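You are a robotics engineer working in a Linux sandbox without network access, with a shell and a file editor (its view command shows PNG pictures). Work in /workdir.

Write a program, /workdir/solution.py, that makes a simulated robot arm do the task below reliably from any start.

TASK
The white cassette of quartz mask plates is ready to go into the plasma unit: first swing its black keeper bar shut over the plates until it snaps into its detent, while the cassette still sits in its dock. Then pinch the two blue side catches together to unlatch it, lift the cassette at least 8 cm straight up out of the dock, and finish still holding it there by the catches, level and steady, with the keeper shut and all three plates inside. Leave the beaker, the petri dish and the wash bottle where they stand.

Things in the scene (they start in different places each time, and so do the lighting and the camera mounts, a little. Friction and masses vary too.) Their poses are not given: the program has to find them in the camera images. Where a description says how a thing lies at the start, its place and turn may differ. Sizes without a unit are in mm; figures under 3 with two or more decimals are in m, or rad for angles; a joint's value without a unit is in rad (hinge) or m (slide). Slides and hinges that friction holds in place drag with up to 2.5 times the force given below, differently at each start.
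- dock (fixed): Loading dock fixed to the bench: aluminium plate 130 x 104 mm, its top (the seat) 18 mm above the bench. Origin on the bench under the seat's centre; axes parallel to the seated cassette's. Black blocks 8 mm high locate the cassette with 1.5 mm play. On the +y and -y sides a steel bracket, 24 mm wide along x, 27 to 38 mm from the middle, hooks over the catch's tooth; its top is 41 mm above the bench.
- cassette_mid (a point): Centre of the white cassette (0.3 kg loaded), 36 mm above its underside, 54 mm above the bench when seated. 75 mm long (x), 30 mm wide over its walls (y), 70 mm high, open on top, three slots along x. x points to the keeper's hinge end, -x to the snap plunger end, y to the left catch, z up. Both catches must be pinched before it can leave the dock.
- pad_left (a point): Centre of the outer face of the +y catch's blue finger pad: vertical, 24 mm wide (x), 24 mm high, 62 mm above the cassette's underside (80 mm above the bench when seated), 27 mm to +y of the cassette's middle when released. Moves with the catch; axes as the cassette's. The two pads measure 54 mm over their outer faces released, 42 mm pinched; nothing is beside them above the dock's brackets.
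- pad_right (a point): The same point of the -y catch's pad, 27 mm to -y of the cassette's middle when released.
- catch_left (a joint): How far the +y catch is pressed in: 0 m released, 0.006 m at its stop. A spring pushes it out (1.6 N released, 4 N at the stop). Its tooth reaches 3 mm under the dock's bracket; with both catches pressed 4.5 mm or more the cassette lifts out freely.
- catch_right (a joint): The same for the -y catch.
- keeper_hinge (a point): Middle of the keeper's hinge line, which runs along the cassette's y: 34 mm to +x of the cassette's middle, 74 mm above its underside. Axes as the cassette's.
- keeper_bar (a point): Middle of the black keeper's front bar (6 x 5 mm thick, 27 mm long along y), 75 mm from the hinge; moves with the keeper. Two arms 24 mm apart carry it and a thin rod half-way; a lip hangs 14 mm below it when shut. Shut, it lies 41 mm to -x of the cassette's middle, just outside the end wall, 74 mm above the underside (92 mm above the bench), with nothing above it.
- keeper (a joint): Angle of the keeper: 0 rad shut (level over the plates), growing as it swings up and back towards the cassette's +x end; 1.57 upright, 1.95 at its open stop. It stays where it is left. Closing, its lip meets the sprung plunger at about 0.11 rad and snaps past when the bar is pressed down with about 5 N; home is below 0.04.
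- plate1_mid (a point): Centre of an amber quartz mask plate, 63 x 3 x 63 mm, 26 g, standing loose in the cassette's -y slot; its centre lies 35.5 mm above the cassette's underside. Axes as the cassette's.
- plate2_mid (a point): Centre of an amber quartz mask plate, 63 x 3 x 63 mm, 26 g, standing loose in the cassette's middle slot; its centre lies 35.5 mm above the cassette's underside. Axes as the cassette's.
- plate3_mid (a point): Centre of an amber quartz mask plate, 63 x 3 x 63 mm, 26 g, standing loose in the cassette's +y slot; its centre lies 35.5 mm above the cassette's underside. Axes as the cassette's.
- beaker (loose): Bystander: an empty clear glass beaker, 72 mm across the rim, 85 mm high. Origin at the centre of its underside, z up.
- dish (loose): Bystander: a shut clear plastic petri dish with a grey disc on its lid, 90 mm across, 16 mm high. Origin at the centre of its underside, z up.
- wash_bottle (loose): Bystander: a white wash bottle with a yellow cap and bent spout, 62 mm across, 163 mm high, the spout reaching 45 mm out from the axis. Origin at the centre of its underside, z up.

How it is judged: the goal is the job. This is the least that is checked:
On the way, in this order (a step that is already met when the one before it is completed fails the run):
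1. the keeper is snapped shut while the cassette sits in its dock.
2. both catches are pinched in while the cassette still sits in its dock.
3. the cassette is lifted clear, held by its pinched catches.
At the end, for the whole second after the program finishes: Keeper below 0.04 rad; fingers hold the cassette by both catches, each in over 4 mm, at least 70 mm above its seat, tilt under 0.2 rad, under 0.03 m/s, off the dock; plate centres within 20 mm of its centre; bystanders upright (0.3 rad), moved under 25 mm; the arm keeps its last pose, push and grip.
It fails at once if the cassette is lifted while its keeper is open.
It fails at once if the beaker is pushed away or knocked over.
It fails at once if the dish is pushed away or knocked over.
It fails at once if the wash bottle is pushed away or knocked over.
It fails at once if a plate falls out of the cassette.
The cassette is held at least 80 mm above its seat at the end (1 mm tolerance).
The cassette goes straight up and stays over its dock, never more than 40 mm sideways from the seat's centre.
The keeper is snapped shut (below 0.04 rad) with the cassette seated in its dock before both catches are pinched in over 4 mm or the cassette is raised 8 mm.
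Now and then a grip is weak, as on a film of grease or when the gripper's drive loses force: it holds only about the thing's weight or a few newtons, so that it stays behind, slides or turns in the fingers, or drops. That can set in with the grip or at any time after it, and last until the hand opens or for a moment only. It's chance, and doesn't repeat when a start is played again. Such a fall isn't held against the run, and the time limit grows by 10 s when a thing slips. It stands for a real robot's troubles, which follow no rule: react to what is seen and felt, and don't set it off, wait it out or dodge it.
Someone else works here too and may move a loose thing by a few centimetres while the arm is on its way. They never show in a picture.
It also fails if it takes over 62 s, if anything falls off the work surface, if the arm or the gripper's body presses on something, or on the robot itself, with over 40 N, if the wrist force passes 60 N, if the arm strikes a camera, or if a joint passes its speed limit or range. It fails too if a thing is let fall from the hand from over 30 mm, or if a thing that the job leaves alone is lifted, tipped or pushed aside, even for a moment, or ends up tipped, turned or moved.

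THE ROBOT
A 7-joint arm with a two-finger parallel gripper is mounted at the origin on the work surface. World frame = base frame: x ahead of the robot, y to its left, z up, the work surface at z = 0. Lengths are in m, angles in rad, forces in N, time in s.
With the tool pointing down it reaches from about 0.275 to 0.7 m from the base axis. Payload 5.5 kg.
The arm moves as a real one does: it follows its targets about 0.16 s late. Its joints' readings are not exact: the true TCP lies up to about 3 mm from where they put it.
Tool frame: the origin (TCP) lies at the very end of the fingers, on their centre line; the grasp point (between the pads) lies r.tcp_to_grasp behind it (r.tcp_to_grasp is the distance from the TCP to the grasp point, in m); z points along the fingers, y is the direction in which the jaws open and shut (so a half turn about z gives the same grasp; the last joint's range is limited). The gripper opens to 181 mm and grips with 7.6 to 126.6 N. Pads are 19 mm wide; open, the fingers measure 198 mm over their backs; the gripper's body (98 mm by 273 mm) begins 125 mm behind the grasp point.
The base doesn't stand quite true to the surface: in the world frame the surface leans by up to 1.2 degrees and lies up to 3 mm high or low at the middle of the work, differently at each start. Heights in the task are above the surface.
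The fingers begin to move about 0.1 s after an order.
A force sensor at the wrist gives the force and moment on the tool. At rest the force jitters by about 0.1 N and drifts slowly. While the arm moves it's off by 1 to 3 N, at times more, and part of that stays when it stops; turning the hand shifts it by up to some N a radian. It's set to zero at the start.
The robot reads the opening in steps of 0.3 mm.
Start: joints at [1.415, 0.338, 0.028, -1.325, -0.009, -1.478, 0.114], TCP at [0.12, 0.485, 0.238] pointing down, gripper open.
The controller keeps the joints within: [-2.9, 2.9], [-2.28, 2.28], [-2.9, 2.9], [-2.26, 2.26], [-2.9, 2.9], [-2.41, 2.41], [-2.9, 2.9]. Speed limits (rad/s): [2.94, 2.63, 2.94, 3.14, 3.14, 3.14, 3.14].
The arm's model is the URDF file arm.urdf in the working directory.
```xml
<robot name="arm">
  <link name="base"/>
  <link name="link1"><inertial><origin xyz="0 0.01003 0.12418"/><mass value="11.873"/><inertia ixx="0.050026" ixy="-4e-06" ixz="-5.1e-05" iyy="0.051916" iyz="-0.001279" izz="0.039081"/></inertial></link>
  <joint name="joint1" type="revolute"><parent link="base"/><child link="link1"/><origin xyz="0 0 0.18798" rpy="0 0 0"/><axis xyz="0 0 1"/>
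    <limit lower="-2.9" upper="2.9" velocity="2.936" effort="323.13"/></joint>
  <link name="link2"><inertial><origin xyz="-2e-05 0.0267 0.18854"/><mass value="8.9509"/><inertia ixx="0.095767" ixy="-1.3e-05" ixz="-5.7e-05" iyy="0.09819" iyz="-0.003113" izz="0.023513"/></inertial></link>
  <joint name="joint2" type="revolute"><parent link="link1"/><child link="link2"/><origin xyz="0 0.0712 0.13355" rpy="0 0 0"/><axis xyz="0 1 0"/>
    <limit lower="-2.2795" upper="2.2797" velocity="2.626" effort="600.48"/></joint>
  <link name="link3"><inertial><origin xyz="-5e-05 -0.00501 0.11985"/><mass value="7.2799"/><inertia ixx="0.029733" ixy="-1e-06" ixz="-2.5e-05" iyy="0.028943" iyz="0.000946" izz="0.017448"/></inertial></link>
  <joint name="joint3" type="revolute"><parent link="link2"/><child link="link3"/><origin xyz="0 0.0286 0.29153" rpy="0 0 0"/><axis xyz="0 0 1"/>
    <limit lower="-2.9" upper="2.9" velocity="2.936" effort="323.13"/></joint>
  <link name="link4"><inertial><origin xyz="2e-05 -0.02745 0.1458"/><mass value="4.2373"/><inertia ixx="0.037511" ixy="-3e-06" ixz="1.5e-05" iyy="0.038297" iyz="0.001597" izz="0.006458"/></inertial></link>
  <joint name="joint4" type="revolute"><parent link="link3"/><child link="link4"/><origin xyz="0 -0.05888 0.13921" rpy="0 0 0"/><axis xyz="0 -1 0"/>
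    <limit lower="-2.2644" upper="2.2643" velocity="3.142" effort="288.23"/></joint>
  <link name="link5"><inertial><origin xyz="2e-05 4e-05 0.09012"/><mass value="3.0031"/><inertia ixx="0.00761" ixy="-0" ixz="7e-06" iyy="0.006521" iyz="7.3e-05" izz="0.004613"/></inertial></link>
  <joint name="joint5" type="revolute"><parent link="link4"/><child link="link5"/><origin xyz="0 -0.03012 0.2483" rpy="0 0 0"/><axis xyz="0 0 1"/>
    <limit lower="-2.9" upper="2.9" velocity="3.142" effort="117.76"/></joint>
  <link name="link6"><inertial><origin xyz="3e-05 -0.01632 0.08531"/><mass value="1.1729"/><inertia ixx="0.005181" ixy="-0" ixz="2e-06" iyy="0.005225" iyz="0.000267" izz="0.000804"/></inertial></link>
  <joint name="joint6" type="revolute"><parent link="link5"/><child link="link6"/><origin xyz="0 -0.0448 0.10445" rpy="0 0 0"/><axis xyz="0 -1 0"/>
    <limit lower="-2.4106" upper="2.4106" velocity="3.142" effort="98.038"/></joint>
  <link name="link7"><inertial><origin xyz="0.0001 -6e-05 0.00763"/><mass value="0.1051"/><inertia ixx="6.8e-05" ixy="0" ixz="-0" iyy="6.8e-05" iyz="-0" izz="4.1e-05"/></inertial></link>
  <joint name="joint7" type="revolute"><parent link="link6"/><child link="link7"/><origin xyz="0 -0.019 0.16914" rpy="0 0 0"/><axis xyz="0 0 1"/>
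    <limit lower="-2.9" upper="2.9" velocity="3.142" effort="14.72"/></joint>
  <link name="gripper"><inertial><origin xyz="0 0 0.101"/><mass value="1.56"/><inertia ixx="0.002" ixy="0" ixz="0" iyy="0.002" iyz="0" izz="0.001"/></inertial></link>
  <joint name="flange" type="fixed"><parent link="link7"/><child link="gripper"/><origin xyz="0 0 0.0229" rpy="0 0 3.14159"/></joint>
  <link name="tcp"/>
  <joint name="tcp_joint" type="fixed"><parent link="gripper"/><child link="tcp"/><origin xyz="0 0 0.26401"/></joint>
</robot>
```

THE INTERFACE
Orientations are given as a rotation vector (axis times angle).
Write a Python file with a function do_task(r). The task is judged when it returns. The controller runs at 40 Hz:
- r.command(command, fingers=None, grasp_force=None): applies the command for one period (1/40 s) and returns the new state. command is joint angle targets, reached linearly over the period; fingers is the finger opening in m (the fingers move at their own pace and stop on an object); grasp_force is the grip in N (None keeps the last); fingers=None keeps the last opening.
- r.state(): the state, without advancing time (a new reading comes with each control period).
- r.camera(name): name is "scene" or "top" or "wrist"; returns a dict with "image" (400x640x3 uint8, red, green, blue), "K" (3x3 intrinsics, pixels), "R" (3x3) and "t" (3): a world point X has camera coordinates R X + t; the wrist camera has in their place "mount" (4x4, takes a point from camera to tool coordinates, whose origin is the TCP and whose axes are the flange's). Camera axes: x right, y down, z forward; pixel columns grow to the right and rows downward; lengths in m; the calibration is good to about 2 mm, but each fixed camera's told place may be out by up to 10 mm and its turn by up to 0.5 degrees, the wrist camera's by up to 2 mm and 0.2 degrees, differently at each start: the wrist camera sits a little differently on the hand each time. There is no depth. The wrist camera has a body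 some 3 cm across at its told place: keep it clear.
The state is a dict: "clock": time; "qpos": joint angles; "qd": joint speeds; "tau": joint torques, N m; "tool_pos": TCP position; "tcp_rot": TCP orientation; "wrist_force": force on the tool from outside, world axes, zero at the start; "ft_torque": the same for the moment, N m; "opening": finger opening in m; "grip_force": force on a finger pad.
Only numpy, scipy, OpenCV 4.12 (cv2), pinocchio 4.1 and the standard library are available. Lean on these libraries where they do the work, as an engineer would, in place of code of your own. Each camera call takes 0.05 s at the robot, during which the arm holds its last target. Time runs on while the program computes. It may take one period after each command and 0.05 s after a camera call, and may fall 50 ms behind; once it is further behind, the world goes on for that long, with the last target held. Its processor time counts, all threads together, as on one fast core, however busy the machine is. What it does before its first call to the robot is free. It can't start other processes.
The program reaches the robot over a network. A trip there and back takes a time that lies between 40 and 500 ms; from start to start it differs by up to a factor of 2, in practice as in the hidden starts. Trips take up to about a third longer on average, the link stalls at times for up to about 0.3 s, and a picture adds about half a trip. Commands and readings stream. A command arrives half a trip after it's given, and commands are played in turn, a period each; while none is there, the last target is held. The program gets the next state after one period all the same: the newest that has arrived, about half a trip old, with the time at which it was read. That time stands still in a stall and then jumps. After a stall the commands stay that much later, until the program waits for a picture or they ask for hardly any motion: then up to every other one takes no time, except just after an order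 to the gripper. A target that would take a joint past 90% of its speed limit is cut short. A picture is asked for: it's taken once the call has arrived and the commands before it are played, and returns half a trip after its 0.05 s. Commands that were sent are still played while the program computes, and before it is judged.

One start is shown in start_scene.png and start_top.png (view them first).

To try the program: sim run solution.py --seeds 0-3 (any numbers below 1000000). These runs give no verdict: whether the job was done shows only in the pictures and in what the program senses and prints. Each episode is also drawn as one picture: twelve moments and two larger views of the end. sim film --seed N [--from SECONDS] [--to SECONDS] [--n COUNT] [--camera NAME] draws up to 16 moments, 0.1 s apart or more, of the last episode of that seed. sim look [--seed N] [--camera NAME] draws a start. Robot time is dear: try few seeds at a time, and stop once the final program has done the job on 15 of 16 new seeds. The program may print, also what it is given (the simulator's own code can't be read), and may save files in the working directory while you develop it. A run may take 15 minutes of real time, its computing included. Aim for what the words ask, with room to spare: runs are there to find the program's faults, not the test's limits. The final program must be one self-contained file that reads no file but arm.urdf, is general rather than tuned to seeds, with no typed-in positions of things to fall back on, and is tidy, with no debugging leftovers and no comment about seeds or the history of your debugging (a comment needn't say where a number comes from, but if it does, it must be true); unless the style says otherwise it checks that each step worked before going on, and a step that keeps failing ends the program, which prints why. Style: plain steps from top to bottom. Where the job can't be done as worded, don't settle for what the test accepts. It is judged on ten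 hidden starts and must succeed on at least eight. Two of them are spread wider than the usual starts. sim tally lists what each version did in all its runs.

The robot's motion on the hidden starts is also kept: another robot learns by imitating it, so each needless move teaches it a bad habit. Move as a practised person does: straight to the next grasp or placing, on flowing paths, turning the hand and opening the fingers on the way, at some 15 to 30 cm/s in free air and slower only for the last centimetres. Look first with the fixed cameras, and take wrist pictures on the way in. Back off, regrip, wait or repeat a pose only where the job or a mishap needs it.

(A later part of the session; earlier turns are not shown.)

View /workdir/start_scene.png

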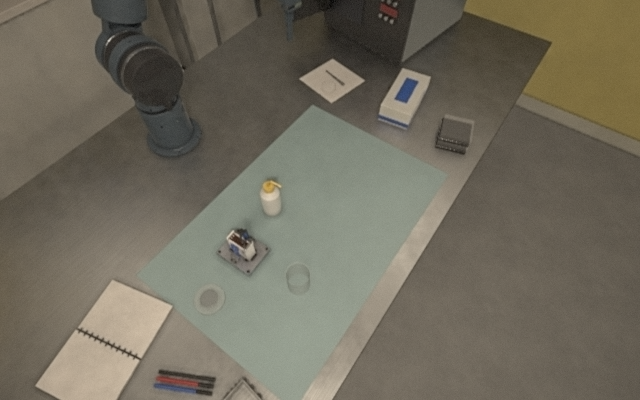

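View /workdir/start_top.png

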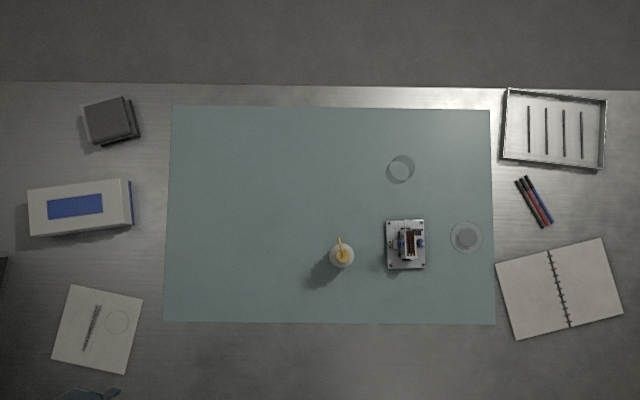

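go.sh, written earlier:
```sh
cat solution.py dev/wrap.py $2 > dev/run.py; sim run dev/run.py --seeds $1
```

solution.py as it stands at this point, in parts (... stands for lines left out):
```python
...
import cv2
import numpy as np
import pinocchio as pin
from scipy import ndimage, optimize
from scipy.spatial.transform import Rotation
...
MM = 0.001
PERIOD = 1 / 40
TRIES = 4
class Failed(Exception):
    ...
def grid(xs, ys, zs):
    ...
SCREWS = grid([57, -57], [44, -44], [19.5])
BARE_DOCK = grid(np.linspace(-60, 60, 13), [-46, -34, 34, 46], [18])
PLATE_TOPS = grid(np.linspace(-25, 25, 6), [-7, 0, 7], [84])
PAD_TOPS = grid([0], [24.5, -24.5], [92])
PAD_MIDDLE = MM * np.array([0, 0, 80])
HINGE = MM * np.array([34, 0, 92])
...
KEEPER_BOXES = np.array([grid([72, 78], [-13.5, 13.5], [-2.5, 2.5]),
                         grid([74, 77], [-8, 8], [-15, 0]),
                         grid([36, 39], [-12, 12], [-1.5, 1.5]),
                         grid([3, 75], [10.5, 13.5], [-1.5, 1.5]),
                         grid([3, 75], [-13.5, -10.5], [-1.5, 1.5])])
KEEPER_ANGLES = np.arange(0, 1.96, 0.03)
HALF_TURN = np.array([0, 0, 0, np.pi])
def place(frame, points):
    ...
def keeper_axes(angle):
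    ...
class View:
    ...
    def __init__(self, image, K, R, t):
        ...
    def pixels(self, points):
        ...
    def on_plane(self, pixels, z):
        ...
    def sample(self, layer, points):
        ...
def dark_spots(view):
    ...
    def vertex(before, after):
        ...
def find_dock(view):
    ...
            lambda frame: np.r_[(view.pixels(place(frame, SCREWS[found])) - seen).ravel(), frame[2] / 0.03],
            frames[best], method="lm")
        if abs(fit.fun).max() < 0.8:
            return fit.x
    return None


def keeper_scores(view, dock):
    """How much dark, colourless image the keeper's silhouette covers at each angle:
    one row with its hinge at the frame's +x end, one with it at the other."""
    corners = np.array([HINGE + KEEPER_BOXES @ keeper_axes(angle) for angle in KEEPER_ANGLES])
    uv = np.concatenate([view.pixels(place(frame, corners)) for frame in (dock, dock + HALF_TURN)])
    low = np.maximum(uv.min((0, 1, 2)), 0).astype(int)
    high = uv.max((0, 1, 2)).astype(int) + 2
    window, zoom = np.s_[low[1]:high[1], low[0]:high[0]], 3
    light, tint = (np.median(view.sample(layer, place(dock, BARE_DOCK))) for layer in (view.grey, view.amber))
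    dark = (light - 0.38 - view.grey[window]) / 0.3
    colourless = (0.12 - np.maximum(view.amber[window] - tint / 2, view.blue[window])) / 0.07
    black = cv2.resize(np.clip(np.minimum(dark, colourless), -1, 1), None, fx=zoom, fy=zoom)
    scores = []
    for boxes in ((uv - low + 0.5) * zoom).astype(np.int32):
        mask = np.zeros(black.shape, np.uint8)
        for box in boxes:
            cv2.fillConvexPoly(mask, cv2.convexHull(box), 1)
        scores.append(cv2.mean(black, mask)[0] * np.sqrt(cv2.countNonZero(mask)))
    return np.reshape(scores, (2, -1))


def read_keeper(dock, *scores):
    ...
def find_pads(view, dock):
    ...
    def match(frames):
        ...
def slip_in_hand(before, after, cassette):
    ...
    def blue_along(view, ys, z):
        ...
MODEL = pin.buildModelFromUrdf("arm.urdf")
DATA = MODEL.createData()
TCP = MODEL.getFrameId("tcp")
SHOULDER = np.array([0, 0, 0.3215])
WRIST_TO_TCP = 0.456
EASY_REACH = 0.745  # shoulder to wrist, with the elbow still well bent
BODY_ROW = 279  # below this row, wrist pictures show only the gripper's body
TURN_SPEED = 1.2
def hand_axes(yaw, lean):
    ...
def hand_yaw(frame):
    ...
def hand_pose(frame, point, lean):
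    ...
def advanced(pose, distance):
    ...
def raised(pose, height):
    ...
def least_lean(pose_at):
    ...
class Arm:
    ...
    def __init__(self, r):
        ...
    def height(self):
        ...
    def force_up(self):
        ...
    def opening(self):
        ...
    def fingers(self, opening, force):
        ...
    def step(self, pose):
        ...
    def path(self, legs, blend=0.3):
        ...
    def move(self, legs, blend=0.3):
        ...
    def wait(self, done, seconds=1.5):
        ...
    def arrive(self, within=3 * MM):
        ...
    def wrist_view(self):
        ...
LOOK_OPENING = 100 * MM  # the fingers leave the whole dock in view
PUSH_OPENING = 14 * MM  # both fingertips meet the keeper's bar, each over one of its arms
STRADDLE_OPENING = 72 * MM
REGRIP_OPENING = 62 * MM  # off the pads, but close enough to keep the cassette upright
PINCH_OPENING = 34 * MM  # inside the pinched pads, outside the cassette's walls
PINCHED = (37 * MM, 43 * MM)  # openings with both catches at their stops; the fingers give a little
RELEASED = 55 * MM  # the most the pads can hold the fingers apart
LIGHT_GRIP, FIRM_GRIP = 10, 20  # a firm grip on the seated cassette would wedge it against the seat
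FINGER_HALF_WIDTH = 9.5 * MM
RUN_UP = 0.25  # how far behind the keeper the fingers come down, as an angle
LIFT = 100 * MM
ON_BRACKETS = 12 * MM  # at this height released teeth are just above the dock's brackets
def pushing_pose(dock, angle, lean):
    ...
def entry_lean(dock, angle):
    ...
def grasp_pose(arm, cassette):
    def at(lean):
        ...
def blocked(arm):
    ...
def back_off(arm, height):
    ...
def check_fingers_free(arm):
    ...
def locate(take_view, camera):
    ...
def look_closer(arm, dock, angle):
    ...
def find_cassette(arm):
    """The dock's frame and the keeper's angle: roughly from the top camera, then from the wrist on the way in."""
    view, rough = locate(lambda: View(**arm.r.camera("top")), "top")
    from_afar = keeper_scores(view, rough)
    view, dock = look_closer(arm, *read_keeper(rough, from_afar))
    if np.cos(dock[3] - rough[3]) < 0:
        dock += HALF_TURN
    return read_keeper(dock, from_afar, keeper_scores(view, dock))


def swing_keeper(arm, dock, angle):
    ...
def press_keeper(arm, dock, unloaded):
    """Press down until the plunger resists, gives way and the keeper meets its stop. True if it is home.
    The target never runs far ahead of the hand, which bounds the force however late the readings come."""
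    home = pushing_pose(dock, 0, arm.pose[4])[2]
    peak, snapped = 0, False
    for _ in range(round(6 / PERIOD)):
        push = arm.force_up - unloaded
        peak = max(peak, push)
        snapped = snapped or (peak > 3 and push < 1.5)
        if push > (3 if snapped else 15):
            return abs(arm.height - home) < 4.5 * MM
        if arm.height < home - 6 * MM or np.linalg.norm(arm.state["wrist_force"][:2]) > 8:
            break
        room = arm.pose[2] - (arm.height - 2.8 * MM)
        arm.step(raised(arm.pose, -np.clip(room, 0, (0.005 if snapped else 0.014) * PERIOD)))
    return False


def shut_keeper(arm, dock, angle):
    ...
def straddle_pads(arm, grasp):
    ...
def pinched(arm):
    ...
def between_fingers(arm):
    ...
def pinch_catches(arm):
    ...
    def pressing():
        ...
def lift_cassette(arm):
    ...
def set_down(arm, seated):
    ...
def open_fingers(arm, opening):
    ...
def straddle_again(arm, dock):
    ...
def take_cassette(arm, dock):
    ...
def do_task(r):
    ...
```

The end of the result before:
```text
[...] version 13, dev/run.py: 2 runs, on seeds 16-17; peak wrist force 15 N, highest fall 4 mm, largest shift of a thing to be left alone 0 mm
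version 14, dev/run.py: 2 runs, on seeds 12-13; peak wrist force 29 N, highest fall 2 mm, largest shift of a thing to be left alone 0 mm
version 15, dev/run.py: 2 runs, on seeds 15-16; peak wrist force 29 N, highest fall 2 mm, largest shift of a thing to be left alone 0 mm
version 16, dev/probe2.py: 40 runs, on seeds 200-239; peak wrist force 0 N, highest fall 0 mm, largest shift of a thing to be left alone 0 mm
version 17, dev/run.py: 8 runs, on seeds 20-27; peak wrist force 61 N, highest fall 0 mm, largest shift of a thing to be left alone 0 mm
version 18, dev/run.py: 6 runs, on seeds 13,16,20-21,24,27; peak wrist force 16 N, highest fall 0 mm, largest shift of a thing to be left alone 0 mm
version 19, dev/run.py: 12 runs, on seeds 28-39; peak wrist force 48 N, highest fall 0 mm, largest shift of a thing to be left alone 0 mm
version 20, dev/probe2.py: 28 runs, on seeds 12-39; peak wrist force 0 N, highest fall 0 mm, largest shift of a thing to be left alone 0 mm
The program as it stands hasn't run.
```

```bash
cd /workdir && cp solution.py dev/solution_before3cam.py && python - <<'E'
s=open('solution.py').read()
old=s[s.index("    light, tint = (np.median"):s.index("    black = cv2.resize")]
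new='''    light, tint = np.percentile(view.grey[window], 60), np.median(view.sample(view.amber, place(dock, BARE_DOCK)))
    dark = np.maximum((light - 0.3 - view.grey[window]) / 0.3, -0.5)  # glare can turn parts of it pale
    colourless = (0.14 - np.maximum(view.amber[window] - tint, view.blue[window])) / 0.07
'''
s=s.replace(old,new)
s=s.replace('''def keeper_scores(view, dock):''','''def align_dock(view, dock):
    """The dock's frame, shifted over the bench to where this camera shows its screws and the plates."""
    dark = cv2.morphologyEx(cv2.GaussianBlur(view.grey, (0, 0), 0.6), cv2.MORPH_BLACKHAT, np.ones((5, 5)))
    shifts = np.arange(-34, 35, 2)
    frames = np.insert(grid(shifts, shifts, [0]) + np.r_[dock[:2], 0], 3, dock[3], axis=1)
    screws = np.clip(view.sample(dark, place(frames, SCREWS)) / 0.35, 0, 1).mean(1)
    plates = np.clip(view.sample(view.amber, place(frames, PLATE_TOPS)) / 0.25, 0, 1).mean(1)
    return frames[np.argmax(screws + plates)]


def keeper_scores(view, dock):''')
old=s[s.index('    """The dock\'s frame and the keeper\'s angle: roughly'):s.index("    view, dock = look_closer(arm, *read_keeper")]
new='''    """The dock's frame and the keeper's angle: roughly from the fixed cameras, then from the wrist on the way in."""
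    top, rough = locate(lambda: View(**arm.r.camera("top")), "top")
    scene = View(**arm.r.camera("scene"))
    from_afar = keeper_scores(top, rough) + keeper_scores(scene, align_dock(scene, rough))
'''
s=s.replace(old,new)
open('solution.py','w').write(s)
E
cat dev/t16.py; cat dev/wrap.py; cat dev/drop.py
```

```text
from lib import *
ang=KEEPER_ANGLES
def scores(view,dock,P):
    d0,dw,a0,aw,floor=P
    corners = np.array([HINGE + KEEPER_BOXES @ keeper_axes(a) for a in ang])
    uv = np.concatenate([view.pixels(place(f, corners)) for f in (dock,dock+HALF_TURN)])
    low = np.maximum(uv.min((0, 1, 2)), 0).astype(int); high = uv.max((0, 1, 2)).astype(int) + 2
    w=np.s_[low[1]:high[1], low[0]:high[0]]
    plate=place(dock,BARE_DOCK)
    usual=np.median(view.sample(view.grey,plate)); tint=np.median(view.sample(view.amber,plate))
    if view.K[0,0]>350 and view.K[0,0]<400: usual=np.median(view.grey[w]); tint=max(tint,0)
    b=np.clip(np.minimum(np.maximum((usual-d0-view.grey[w])/dw,floor),(a0-np.maximum(view.amber[w]-.5*tint,view.blue[w]))/aw),-1,1)
    black=cv2.resize(b,None,fx=3,fy=3);S=[]
    for boxes in ((uv - low + 0.5) * 3).astype(np.int32):
        mask = np.zeros(black.shape, np.uint8)
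        for box in boxes: cv2.fillConvexPoly(mask, cv2.convexHull(box), 1)
        S.append(cv2.mean(black, mask)[0] * np.sqrt(cv2.countNonZero(mask))/3)
    return np.reshape(S,(2,-1))
def prep(v):
    k=find_dock(v)
    if k is None: return v,None
    k[3]=(k[3]+np.pi/2)%np.pi-np.pi/2;return v,k
pairs={}
for f in sorted(glob.glob('data/r_*'))[2:]:
    d=load(f);k=d['pics'][0][1]['t'][0]
    if k not in pairs: pairs[k]=[f[-8:-4]]+[prep(mkview(p)) for p in d['pics'][:2]]
sc={}
for f in glob.glob('data/p[03]_*'):
    d=load(f);sc[d['top']['t'][0]]=View(**d['scene'])
if __name__=='__main__':
  print(len(pairs),len(sc),sum(k in sc for k in pairs),'scene dock found',sum(find_dock(v) is not None for v in sc.values()))
  tops=[prep(View(**load(f)['top'])) for f in sorted(glob.glob('data/p2_*'))]
  mg=lambda s:s[0].max()-s[1].max()
  for P in ((.38,.3,.12,.07,-1),(.38,.3,.12,.07,-.3),(.38,.3,.12,.07,0),(.25,.4,.12,.07,-.3),(.25,.4,.12,.07,-.1),(.15,.5,.1,.07,-.3),(.1,.6,.1,.07,-.2),(.1,.6,.12,.07,-.5)):
    T=[scores(*p[1],P) for p in pairs.values()];W=[scores(*p[2],P) for p in pairs.values()];O=[scores(*t,P) for t in tops]
    print(P,'\n top',np.sort([mg(s) for s in T+O])[:5].round(1),'wrist',np.sort([mg(s) for s in W])[:5].round(1),'sum',np.sort([mg(a+b) for a,b in zip(T,W)])[:4].round(1))
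    print(' dis',[(p[0],round(float(ang[a[0].argmax()]),2),round(float(ang[b[0].argmax()]),2)) for p,a,b in zip(pairs.values(),T,W) if abs(a[0].argmax()-b[0].argmax())>4])

_task = do_task
class _Log:
    def __init__(s, r): s.r=r; s.tcp_to_grasp=r.tcp_to_grasp; s.log=[]; s.pics=[]
    def state(s): return s.r.state()
    def command(s,q,fingers=None,grasp_force=None):
        fingers,grasp_force=_tamper(s,fingers,grasp_force)
        st=s.r.command(q,fingers,grasp_force); s.log.append((np.array(q),fingers,st)); return st
    def camera(s,n):
        c=s.r.camera(n); s.pics.append((n,c,s.r.state())); return c
def _tamper(s,f,g): return f,g
def do_task(r):
    import pickle,time
    L=_Log(r)
    try: _task(L)
    finally:
        n='data/r_%d.pkl'%(time.time_ns()//1000%10**11); print(n)
        pickle.dump(dict(log=L.log,pics=L.pics),open(n,'wb'))

def _tamper(s,f,g):
    if not s.log: return f,g
    st=s.log[-1][2]; nw=sum(p[0]=='wrist' for p in s.pics)
    if not hasattr(s,'k'):
        if nw<2: return f,g
        s.k=0; s.z0=st['tool_pos'][2]; s.done=False
        s.mode=MODES[int(s.pics[0][1]['t'][0]*1e6)%len(MODES)]; print('test mode',s.mode)
    s.k+=1
    if s.done: return f,g
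    if f is not None and f>0.06: s.done=True; return f,g
    h=st['tool_pos'][2]-s.z0
    if s.mode=='behind':
        if s.k==1: return 0.057,10
        if h>0.024: s.done=True; return 0.034,10
        st['opening']=0.0405; return None,None
    if s.mode=='low':
        if s.k==21: return 0.057,10
        if s.k==36: s.done=True; return 0.034,10
        if s.k>21: return None,None
    if s.mode=='drive':
        if s.k==34: return 0.047,10
        if s.k>34: return None,None
    if s.mode=='drive2':
        if s.k==34: return 0.051,10
        if s.k>34: return None,None
    if s.mode=='mid':
        if s.k==28: return 0.057,10
        if s.k==43: s.done=True; return 0.034,10
        if s.k>28: return None,None
    return f,g
_cmd=_Log.command
def _c(s,*a):
    st=_cmd(s,*a)
    if getattr(s,'mode','')=='behind' and not s.done: st=dict(st,opening=0.0405)
    return st
_Log.command=_c
```

```bash
cd /workdir && cat > dev/t18.py <<'E'
from t16 import *
import time
out=[]
for k,p in pairs.items():
    if k not in sc: continue
    t=time.process_time()
    a=keeper_scores(*p[1])+keeper_scores(sc[k],align_dock(sc[k],p[1][1])); dt=time.process_time()-t
    w=keeper_scores(*p[2])
    out.append((p[0],a[0].max()-a[1].max(),(a+w)[0].max()-(a+w)[1].max(),ang[a[0].argmax()],ang[w[0].argmax()],dt))
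for o in out: print(o[0],np.round(o[1:],2))
E
PYTHONPATH=dev python dev/t18.py; sh dev/go.sh 28
```

```text
seed 28: ran (12.03 s, 0.1 s of it while the program computed)
  peaks (forces smoothed over 0.04 s; joint_speed as a share of its limit): {'wrist_N': 17.86, 'joint_speed': 0.23}
  printed:
    Lifted; in the fingers the cassette slid 1.5 mm and turned 0.00 rad.
    Done: the keeper is shut and the cassette is held above its dock.
    data/r_17713982685.pkl
seed 28 drawn, picture: /workdir/pics/film_137_28.png
1 run
Traceback (most recent call last):
  File "/workdir/dev/t18.py", line 1, in <module>
    from t16 import *
  File "/workdir/dev/t16.py", line 1, in <module>
    from lib import *
  File "/workdir/dev/lib.py", line 2, in <module>
    from solution import *
  File "/workdir/solution.py", line 2, in <module>
    import cv2
ModuleNotFoundError: No module named 'cv2'
```

```bash
cd /workdir && python dev/t18.py
```

View /workdir/pics/film_137_28.png

```text
7366 [14.53 45.16  1.65  1.65  0.04]
8847 [30.42 81.29  1.89  1.89  0.03]
7666 [27.38 70.16  1.62  1.65  0.03]
6548 [ 4.75 16.35  1.17  1.14  0.03]
1520 [27.31 41.39  1.32  1.29  0.03]
5269 [22.78 46.67  1.32  1.29  0.03]
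9247 [23.23 51.69  1.47  1.5   0.03]
3109 [ 8.74 32.77  1.17  1.2   0.04]
6326 [21.94 50.49  1.5   1.5   0.03]
8304 [19.07 44.    1.29  1.29  0.03]
7434 [18.71 62.67  1.68  1.68  0.03]
6467 [21.5  46.22  1.23  1.17  0.03]
3588 [27.2  57.56  1.26  1.23  0.03]
8291 [26.74 56.11  1.53  1.56  0.03]
0554 [30.29 61.92  1.8   1.83  0.03]
5641 [ 5.48 20.42  1.47  1.74  0.03]
1924 [34.75 83.18  1.77  1.83  0.03]
9982 [31.09 62.89  1.56  1.56  0.04]
8298 [24.42 46.43  1.59  1.59  0.03]
9100 [23.55 40.14  1.23  1.2   0.03]
2887 [17.1  53.8   1.68  1.71  0.03]
4822 [22.   49.9   1.74  1.77  0.03]
6559 [ 8.46 41.24  1.47  1.47  0.03]
2981 [16.63 26.73  1.11  1.08  0.04]
5517 [27.55 60.3   1.47  1.44  0.03]
3089 [ 8.74 48.03  1.35  1.32  0.03]
2163 [23.98 67.72  1.62  1.62  0.03]
0382 [22.75 53.21  1.35  1.32  0.03]
4441 [17.09 37.25  1.35  1.32  0.03]
9434 [14.83 36.71  1.86  1.83  0.03]
7668 [20.02 62.5   1.44  1.38  0.03]
5007 [23.33 62.8   1.8   1.8   0.03]
5595 [23.3  42.87  1.11  1.14  0.03]
5502 [12.48 48.76  1.65  1.68  0.04]
5372 [13.34 28.56  1.2   1.2   0.03]
0815 [17.57 34.03  1.26  1.23  0.04]
9443 [18.97 39.31  1.32  1.32  0.03]
2535 [18.96 36.88  1.38  1.41  0.03]
```

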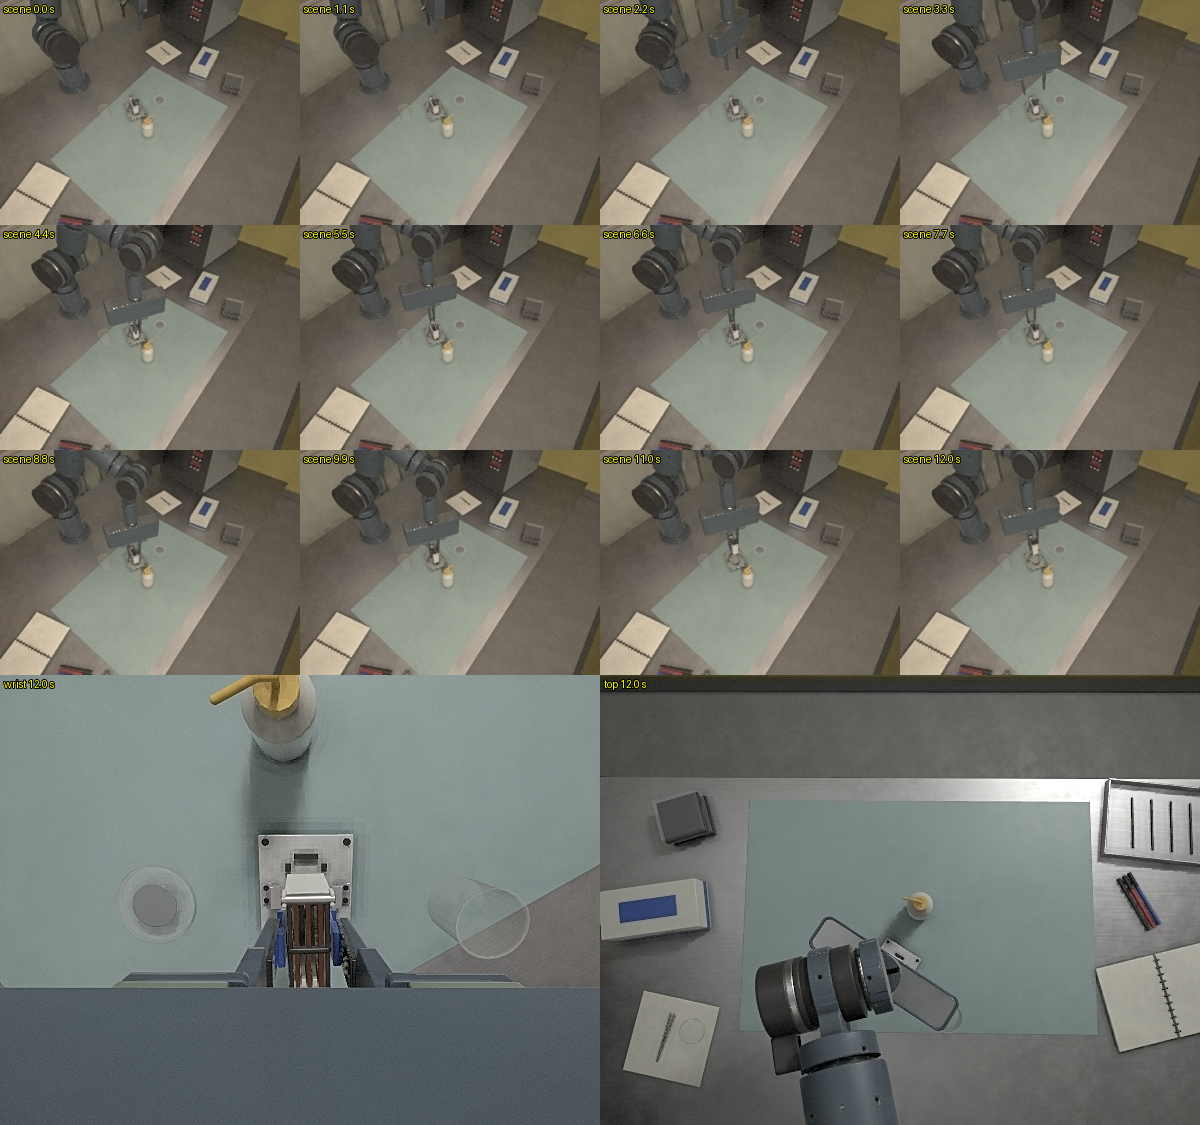

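```bash
cd /workdir && cat > dev/miss.py <<'E'

_press, _swing, _blocked = press_keeper, swing_keeper, blocked
_n = dict(press=0, blk=0)
def press_keeper(arm, dock, unloaded):
    _n['press'] += 1
    if _n['press'] == 1:
        print('test: giving up before the press'); return False
    ok = _press(arm, dock, unloaded); print('press', ok, arm.state['clock'])
    if _n['press'] == 2:
        print('test: reporting a miss although pressed'); return False
    return ok
def swing_keeper(arm, dock, angle):
    print('swing from', round(angle, 2), arm.state['clock']); return _swing(arm, dock, angle)
def blocked(arm):
    _n['blk'] += 1
    if _n['blk'] == 42: print('test: blocked'); return True
    return _blocked(arm)
E
sh dev/go.sh 40 dev/miss.py
(cat dev/drop.py; echo "MODES=['behind','low']") > dev/d2.py; sh dev/go.sh 41-42 dev/d2.py
```

```text
seed 40: ran (21.17 s)
  peaks (forces smoothed over 0.04 s; joint_speed as a share of its limit): {'wrist_N': 41.18, 'joint_speed': 0.24}
  printed:
    swing from 1.35 3.4917
    test: blocked
    The keeper did not snap home.
    swing from 1.02 5.8583
    test: giving up before the press
    The keeper did not snap home.
    swing from 0.03 9.2167
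    press True 11.8167
    test: reporting a miss although pressed
    The keeper did not snap home.
    swing from 0.03 13.7417
    press True 16.2167
    Lifted; in the fingers the cassette slid 0.5 mm and turned 0.00 rad.
    Done: the keeper is shut and the cassette is held above its dock.
    data/r_17767827213.pkl
seed 40 drawn, picture: /workdir/pics/film_138_40.png
1 run
seed 41: ran (15.23 s, 0.07 s of it while the program computed)
  peaks (forces smoothed over 0.04 s; joint_speed as a share of its limit): {'wrist_N': 10.47, 'joint_speed': 0.22}
  printed:
    test mode low
    The grip on the catches did not hold.
    Lifted; in the fingers the cassette slid 1.6 mm and turned -0.01 rad.
    Done: the keeper is shut and the cassette is held above its dock.
    data/r_17790887712.pkl
seed 42: ran (15.32 s, 0.29 s of it while the program computed)
  peaks (forces smoothed over 0.04 s; joint_speed as a share of its limit): {'wrist_N': 15.02, 'joint_speed': 0.24}
  printed:
    test mode low
    The grip on the catches did not hold.
    Lifted; in the fingers the cassette slid 1.0 mm and turned -0.00 rad.
    Done: the keeper is shut and the cassette is held above its dock.
    data/r_17792672917.pkl
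seed 41 drawn, picture: /workdir/pics/film_140_41.png
seed 42 drawn, picture: /workdir/pics/film_140_42.png
2 run
```

```bash
cd /workdir && python dev/t3.py 7213 5.5 17 6; cat dev/t3.py
```

```text
5.51 [540.2   4.3 204.8] [-7.3  6.5 -4.5] [ 0.8 -0.6 -0.8] [-0.01 -0.02  0.  ] None 97.6 0.0
5.67 [540.4   4.1 205. ] [-1.7  1.5 -2.2] [ 0.  -0.5  0.1] [-0.04 -0.05  0.01] None 100.0 0.0
5.98 [540.2   4.2 201.6] [-0.1 -0.   3. ] [ 0. -0.  0.] [-0.01 -0.    0.  ] None 100.0 0.0
6.13 [539.8   4.5 184.7] [ 0.4 -0.3 20. ] [-1.2 -0.   0. ] [-0.03  0.15  0.01] None 84.8 0.0
6.28 [539.3   4.8 167.4] [ 4.1 -0.1 28.9] [-0.4 -0.6  1. ] [ 0.01 -0.04  0.01] None 53.2 0.0
6.43 [529.5  10.5 161.3] [10.5 -5.9 15. ] [ 1.  -0.7 -0.6] [ 0.01 -0.01  0.02] None 21.0 0.0
6.58 [514.8  19.  157.1] [ 18.9 -13.9   4.2] [ 0.5 -0.5 -0.3] [-0.13 -0.07 -0.02] None 14.3 0.0
6.73 [502.5  26.2 146.4] [ 18.6 -14.5   8.7] [ 0.7 -1.   0.6] [-0.06 -0.07  0.02] None 14.0 0.1
6.88 [493.2  31.6 132.1] [ 15.7 -12.   17.1] [-0.4 -1.1  0.2] [-0.03 -0.03  0.02] None 14.0 0.1
7.03 [487.   35.2 115.8] [11.  -9.1 21.7] [-0.  -0.5  0.7] [-0.02  0.01  0.  ] None 14.0 0.0
7.18 [484.6  36.6 105. ] [ 5.3 -5.9 17.3] [-0.7 -0.8 -0.1] [0.03 0.04 0.02] None 14.0 0.0
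7.33 [484.1  37.1 105.9] [ 1.3 -3.4  4.2] [-0.3  0.1 -0.6] [-0.02  0.02  0.01] None 14.0 0.0
7.48 [482.9  38.4 126.4] [  1.7  -2.8 -20. ] [-0.1 -0.4 -0.2] [-0.04  0.05 -0.  ] None 14.0 0.0
7.63 [482.9  38.4 148.9] [ -5.   -1.7 -38.7] [-1.3  0.1 -3. ] [0.   0.17 0.01] None 14.0 0.0
7.78 [482.9  38.4 171.4] [ -3.1  -0.7 -39. ] [-0.   0.1 -0.2] [ 0.01 -0.04  0.01] None 14.0 0.0
7.93 [482.9  38.4 188.1] [ -2.6  -0.5 -32.7] [ 0.2 -0.5  0.2] [-0.   -0.    0.01] None 14.0 0.0
8.07 [483.1  38.3 188.3] [ -2.   -0.3 -13. ] [ 0.2 -0.3  1. ] [-0.02 -0.01  0.  ] None 14.0 0.0
8.23 [488.1  35.3 189.7] [-5.9  2.9 -4.6] [0.2 0.  0.1] [-0.01 -0.01 -0.01] None 21.3 0.0
8.38 [504.5  25.5 194.5] [-20.7  13.   -5.9] [-0.6  0.2 -0.3] [0.05 0.08 0.  ] None 50.2 0.0
8.53 [525.9  12.8 200.8] [-31.   21.4  -5.8] [-0.3  0.5  0.1] [0.04 0.09 0.  ] None 82.7 0.0
8.68 [538.    5.5 204.3] [-23.2  17.1  -4.4] [-0.1 -0.3 -0.5] [-0.03 -0.02 -0.  ] None 99.4 0.0
8.83 [540.4   4.1 205. ] [-8.4  8.3 -1.9] [ 0.9 -0.4  0. ] [-0.06 -0.1   0.01] None 100.0 0.0
8.98 [540.4   4.1 205. ] [-1.7  3.5 -0.7] [ 0.6 -0.7 -0.1] [-0.04 -0.04  0.01] None 100.0 0.0
9.29 [539.9   4.4 204.5] [0.3 1.3 1.3] [-0.5 -0.5  0. ] [-0.03 -0.01  0.01] None 100.0 0.0
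9.44 [530.   10.2 194.5] [10.3 -5.3 10.9] [-0.1 -0.2 -0.2] [-0.03  0.    0.01] None 93.9 0.0
9.59 [514.4  19.3 178.7] [ 24.  -14.1  21.1] [ 1.5 -0.3  0.4] [-0.09 -0.17 -0.01] None 63.8 0.0
9.74 [498.7  28.4 162.9] [ 25. -17.  22.] [ 0.5 -0.4  0.2] [-0.03 -0.    0.02] None 31.3 0.0
9.89 [487.8  34.8 146.5] [ 21.1 -14.3  24.4] [-0.2 -0.1  0.7] [-0.02 -0.   -0.  ] None 14.9 0.0
10.03 [486.9  35.3 128.6] [ 8.7 -7.  27.9] [-0.   0.2  0.4] [0.04 0.08 0.  ] None 14.0 0.0
10.19 [485.7  36.  111.3] [ 4.2 -3.5 29.1] [0.2 0.1 0.6] [0.02 0.06 0.01] None 14.0 0.0
10.34 [484.5  36.7 104.5] [ 5.  -3.2 19.9] [ 0.5 -0.6  0.3] [-0.01 -0.01  0.  ] None 14.0 0.0
10.49 [484.5  36.7 104.5] [ 1.4 -2.   5. ] [-0. -0. -1.] [-0.01  0.03  0.  ] None 14.0 0.0
10.64 [484.5  36.7 103.4] [ 0.5 -0.6  2.2] [ 0.3 -0.5 -0.1] [-0.02  0.02  0.  ] None 14.0 0.0
10.78 [484.5  36.7 102.2] [ 0.7 -0.   2.7] [-0.1 -0.7  1.9] [-0.16  0.11  0.01] None 14.0 1.1
10.94 [484.5  36.7 101.1] [0.5 0.2 2.5] [-0.1 -1.3  4.3] [-0.3   0.11  0.01] None 14.0 2.2
11.09 [484.5  36.7  99.6] [0.3 0.  2.5] [-0.1 -0.5  2.9] [0.06 0.1  0.  ] None 14.0 1.6
11.24 [484.5  36.7  98.6] [0.1 0.1 1.9] [0.  0.  0.3] [ 0.07 -0.04 -0.  ] None 14.0 0.3
11.39 [484.5  36.7  97.8] [-0.2  0.   1.2] [ 0.1 -0.  -0.1] [-0.01  0.   -0.  ] None 14.0 0.0
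11.54 [484.5  36.7  97.1] [-0.   0.1  1.1] [-0.2 -0.1 -0.2] [-0.01 -0.01  0.  ] None 14.0 0.0
11.69 [484.5  36.7  96.3] [0.  0.1 1.2] [-0.3  0.  -0.2] [-0.01 -0.02 -0.  ] None 14.0 0.0
11.84 [484.4  36.7  96. ] [0.1 0.1 0.8] [-1.  -0.2  4.2] [-0.01  0.2   0.01] None 14.0 2.3
11.98 [482.4  36.3 114. ] [  2.    0.5 -17.7] [-1.2 -0.1  8.1] [-0.04  0.27 -0.01] None 14.0 4.3
12.14 [482.4  36.3 136.5] [ -3.4  -0.6 -38.3] [-0.1 -0.4 -1.8] [-0.04  0.04  0.01] None 14.0 0.0
12.29 [482.4  36.3 159. ] [ -4.6  -1.2 -41.1] [ 0.7 -0.  -0.2] [ 0.   -0.04  0.  ] None 14.0 0.0
12.44 [482.4  36.3 181.5] [ -3.3  -1.3 -40.3] [ 0.2 -0.6 -0.1] [-0.   -0.02 -0.  ] None 14.0 0.0
12.59 [482.4  36.3 188.2] [ -3.   -1.6 -24.8] [-0.1 -0.4 -0. ] [0.   0.01 0.02] 0.1 14.0 0.0
12.74 [484.   35.4 188.7] [-2.9 -0.6 -8.3] [ 0.1 -0.1  1. ] [-0.   -0.02  0.01] None 14.0 0.0
12.89 [494.6  29.5 191.7] [-12.7   5.4  -6. ] [-0.2 -0.3 -0.9] [-0.01  0.03  0.01] None 35.9 0.0
13.04 [515.5  17.9 197.8] [-27.   16.   -5.6] [-0.9  0.4 -0. ] [0.08 0.11 0.  ] None 68.1 0.0
13.19 [533.6   7.9 203. ] [-28.7  17.8  -5.1] [-1.7  0.5 -0.3] [0.   0.04 0.01] None 96.4 0.0
13.33 [539.9   4.4 204.9] [-16.3  11.   -3. ] [-0.  -0.4  0.1] [-0.05 -0.05 -0.01] None 99.7 0.0
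13.49 [540.4   4.1 205. ] [-3.5  3.6 -0.9] [ 0.6 -1.   0.3] [-0.04 -0.07  0.01] None 100.0 0.0
13.82 [539.9   4.4 204.5] [0.3 0.4 1.5] [-0.4 -0.6 -0.1] [-0.   -0.01  0.01] None 100.0 0.0
13.97 [530.   10.2 194.5] [10.3 -5.6 11.2] [-0.1 -0.5 -0.3] [ 0.01 -0.01  0.01] None 95.2 0.0
14.12 [514.4  19.3 178.7] [ 23.5 -14.1  20.5] [ 1.4 -0.8 -0.1] [-0.07 -0.17  0.03] None 65.7 0.0
14.27 [498.7  28.4 162.9] [ 24.2 -16.7  21.3] [ 0.4 -0.8 -0.2] [-0.01 -0.01  0.02] None 33.1 0.0
14.41 [487.8  34.8 146.5] [ 21.1 -14.5  24.5] [ 0.  -0.4 -0.1] [ 0.   -0.01  0.02] None 15.2 0.0
14.57 [486.9  35.3 128.6] [ 7.6 -6.5 26.2] [-0.1  0.3 -0.2] [0.02 0.07 0.01] None 14.0 0.0
14.72 [485.7  36.  111.3] [ 4.2 -3.6 28.4] [-0.4 -0.3 -0.2] [0.02 0.03 0.02] None 14.0 0.0
14.87 [484.5  36.7 104.5] [ 4.9 -3.4 19. ] [ 0.1 -0.4 -0.3] [-0.02 -0.    0.01] None 14.0 0.0
15.02 [484.5  36.7 104.5] [ 1.2 -2.2  4.6] [-0.  -0.9 -1.2] [0.01 0.03 0.02] None 14.0 0.0
15.17 [484.5  36.7 103.1] [ 0.6 -0.8  2.5] [ 0.3 -0.1  0.6] [0.01 0.01 0.  ] None 14.0 0.0
15.32 [484.5  36.7 102.1] [ 0.8 -0.1  2.6] [ 0.1 -0.4 -0. ] [0.   0.   0.01] None 14.0 0.0
15.47 [484.5  36.7 100.8] [ 0.4 -0.   2.5] [-0.1 -0.3  0.3] [-0.01  0.02  0.01] None 14.0 0.0
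15.62 [484.5  36.7  99.2] [0.2 0.  2.5] [-0.1 -0.6 -0.1] [ 0.   -0.    0.02] None 14.0 0.0
15.77 [484.5  36.7  97.6] [0.1 0.  2.5] [ 0.1 -0.5  0.4] [0.   0.01 0.01] None 14.0 0.0
15.91 [484.5  36.7  96. ] [0.  0.  2.6] [-0.2 -0.4 -0. ] [ 0.   -0.01  0.  ] None 14.0 0.0
16.07 [484.5  36.7  94.3] [-0.   0.1  2.6] [-0.6 -0.1  4.1] [ 0.02  0.16 -0.  ] None 14.0 2.2
16.22 [484.5  36.7  93.1] [0.  0.1 2.6] [-3.   0.1 18. ] [ 0.07  1.05 -0.01] None 14.0 9.0
16.37 [484.5  36.7  97.5] [ 0.1  0.1 -2.5] [-7.5  0.6 39.1] [ 0.08  2.38 -0.05] None 14.0 19.4
16.52 [487.6  34.9 109.5] [ -3.1   2.  -14.6] [-7.6  0.8 40.9] [ 0.02  2.44 -0.05] None 14.0 20.3
16.67 [499.6  27.9 110. ] [-18.2   8.3 -12.3] [ 0.3 -0.3 -0.4] [-0.07  0.01  0.01] None 25.8 0.0
16.82 [512.3  20.5 109. ] [-21.   13.5  -1.3] [-0.1  0.   0.5] [0.05 0.   0.  ] None 57.2 0.0
16.96 [518.7  16.8 100.9] [-13.6   9.9   9.2] [-0.1  0.4  0.4] [-0.02 -0.01  0.01] None 71.1 0.0
from lib import *
d=load(sys.argv[1]); t0,t1,st=float(sys.argv[2]),float(sys.argv[3]),int(sys.argv[4])
for q,f,s in [l for l in d['log'] if t0<=l[2]['clock']<=t1][::st]:
    p=fk(q);print('%.2f'%s['clock'],(p*1e3).round(1),((s['tool_pos']-p)*1e3).round(1),s['wrist_force'].round(1),s['ft_torque'].round(2),f,'%.1f %.1f'%(s['opening']*1e3,s['grip_force']))
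```

```bash
cd /workdir && python - <<'E'
s=open('solution.py').read()
s=s.replace('''        room = arm.pose[2] - (arm.height - 2.8 * MM)
        arm.step(raised(arm.pose, -np.clip(room, 0, (0.005 if snapped else 0.014) * PERIOD)))
''','''        room = arm.pose[2] - (arm.height - 2.8 * MM)
        speed = 0.005 if snapped or arm.height < home + 4 * MM else 0.014
        arm.step(raised(arm.pose, -np.clip(room, 0, speed * PERIOD)))
''')
open('solution.py','w').write(s)
E
sh dev/go.sh 40 dev/miss.py; python -m pyflakes solution.py 2>&1 | head; awk 'length>120' solution.py
```

```text
seed 40: ran (21.17 s)
  peaks (forces smoothed over 0.04 s; joint_speed as a share of its limit): {'wrist_N': 36.78, 'joint_speed': 0.24}
  printed:
    swing from 1.35 3.4917
    test: blocked
    The keeper did not snap home.
    swing from 1.02 5.8583
    test: giving up before the press
    The keeper did not snap home.
    swing from 0.03 9.2167
    press True 11.8167
    test: reporting a miss although pressed
    The keeper did not snap home.
    swing from 0.03 13.7417
    press True 16.2167
    Lifted; in the fingers the cassette slid 0.5 mm and turned 0.00 rad.
    Done: the keeper is shut and the cassette is held above its dock.
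    data/r_17859817466.pkl
seed 40 drawn, picture: /workdir/pics/film_141_40.png
1 run
```

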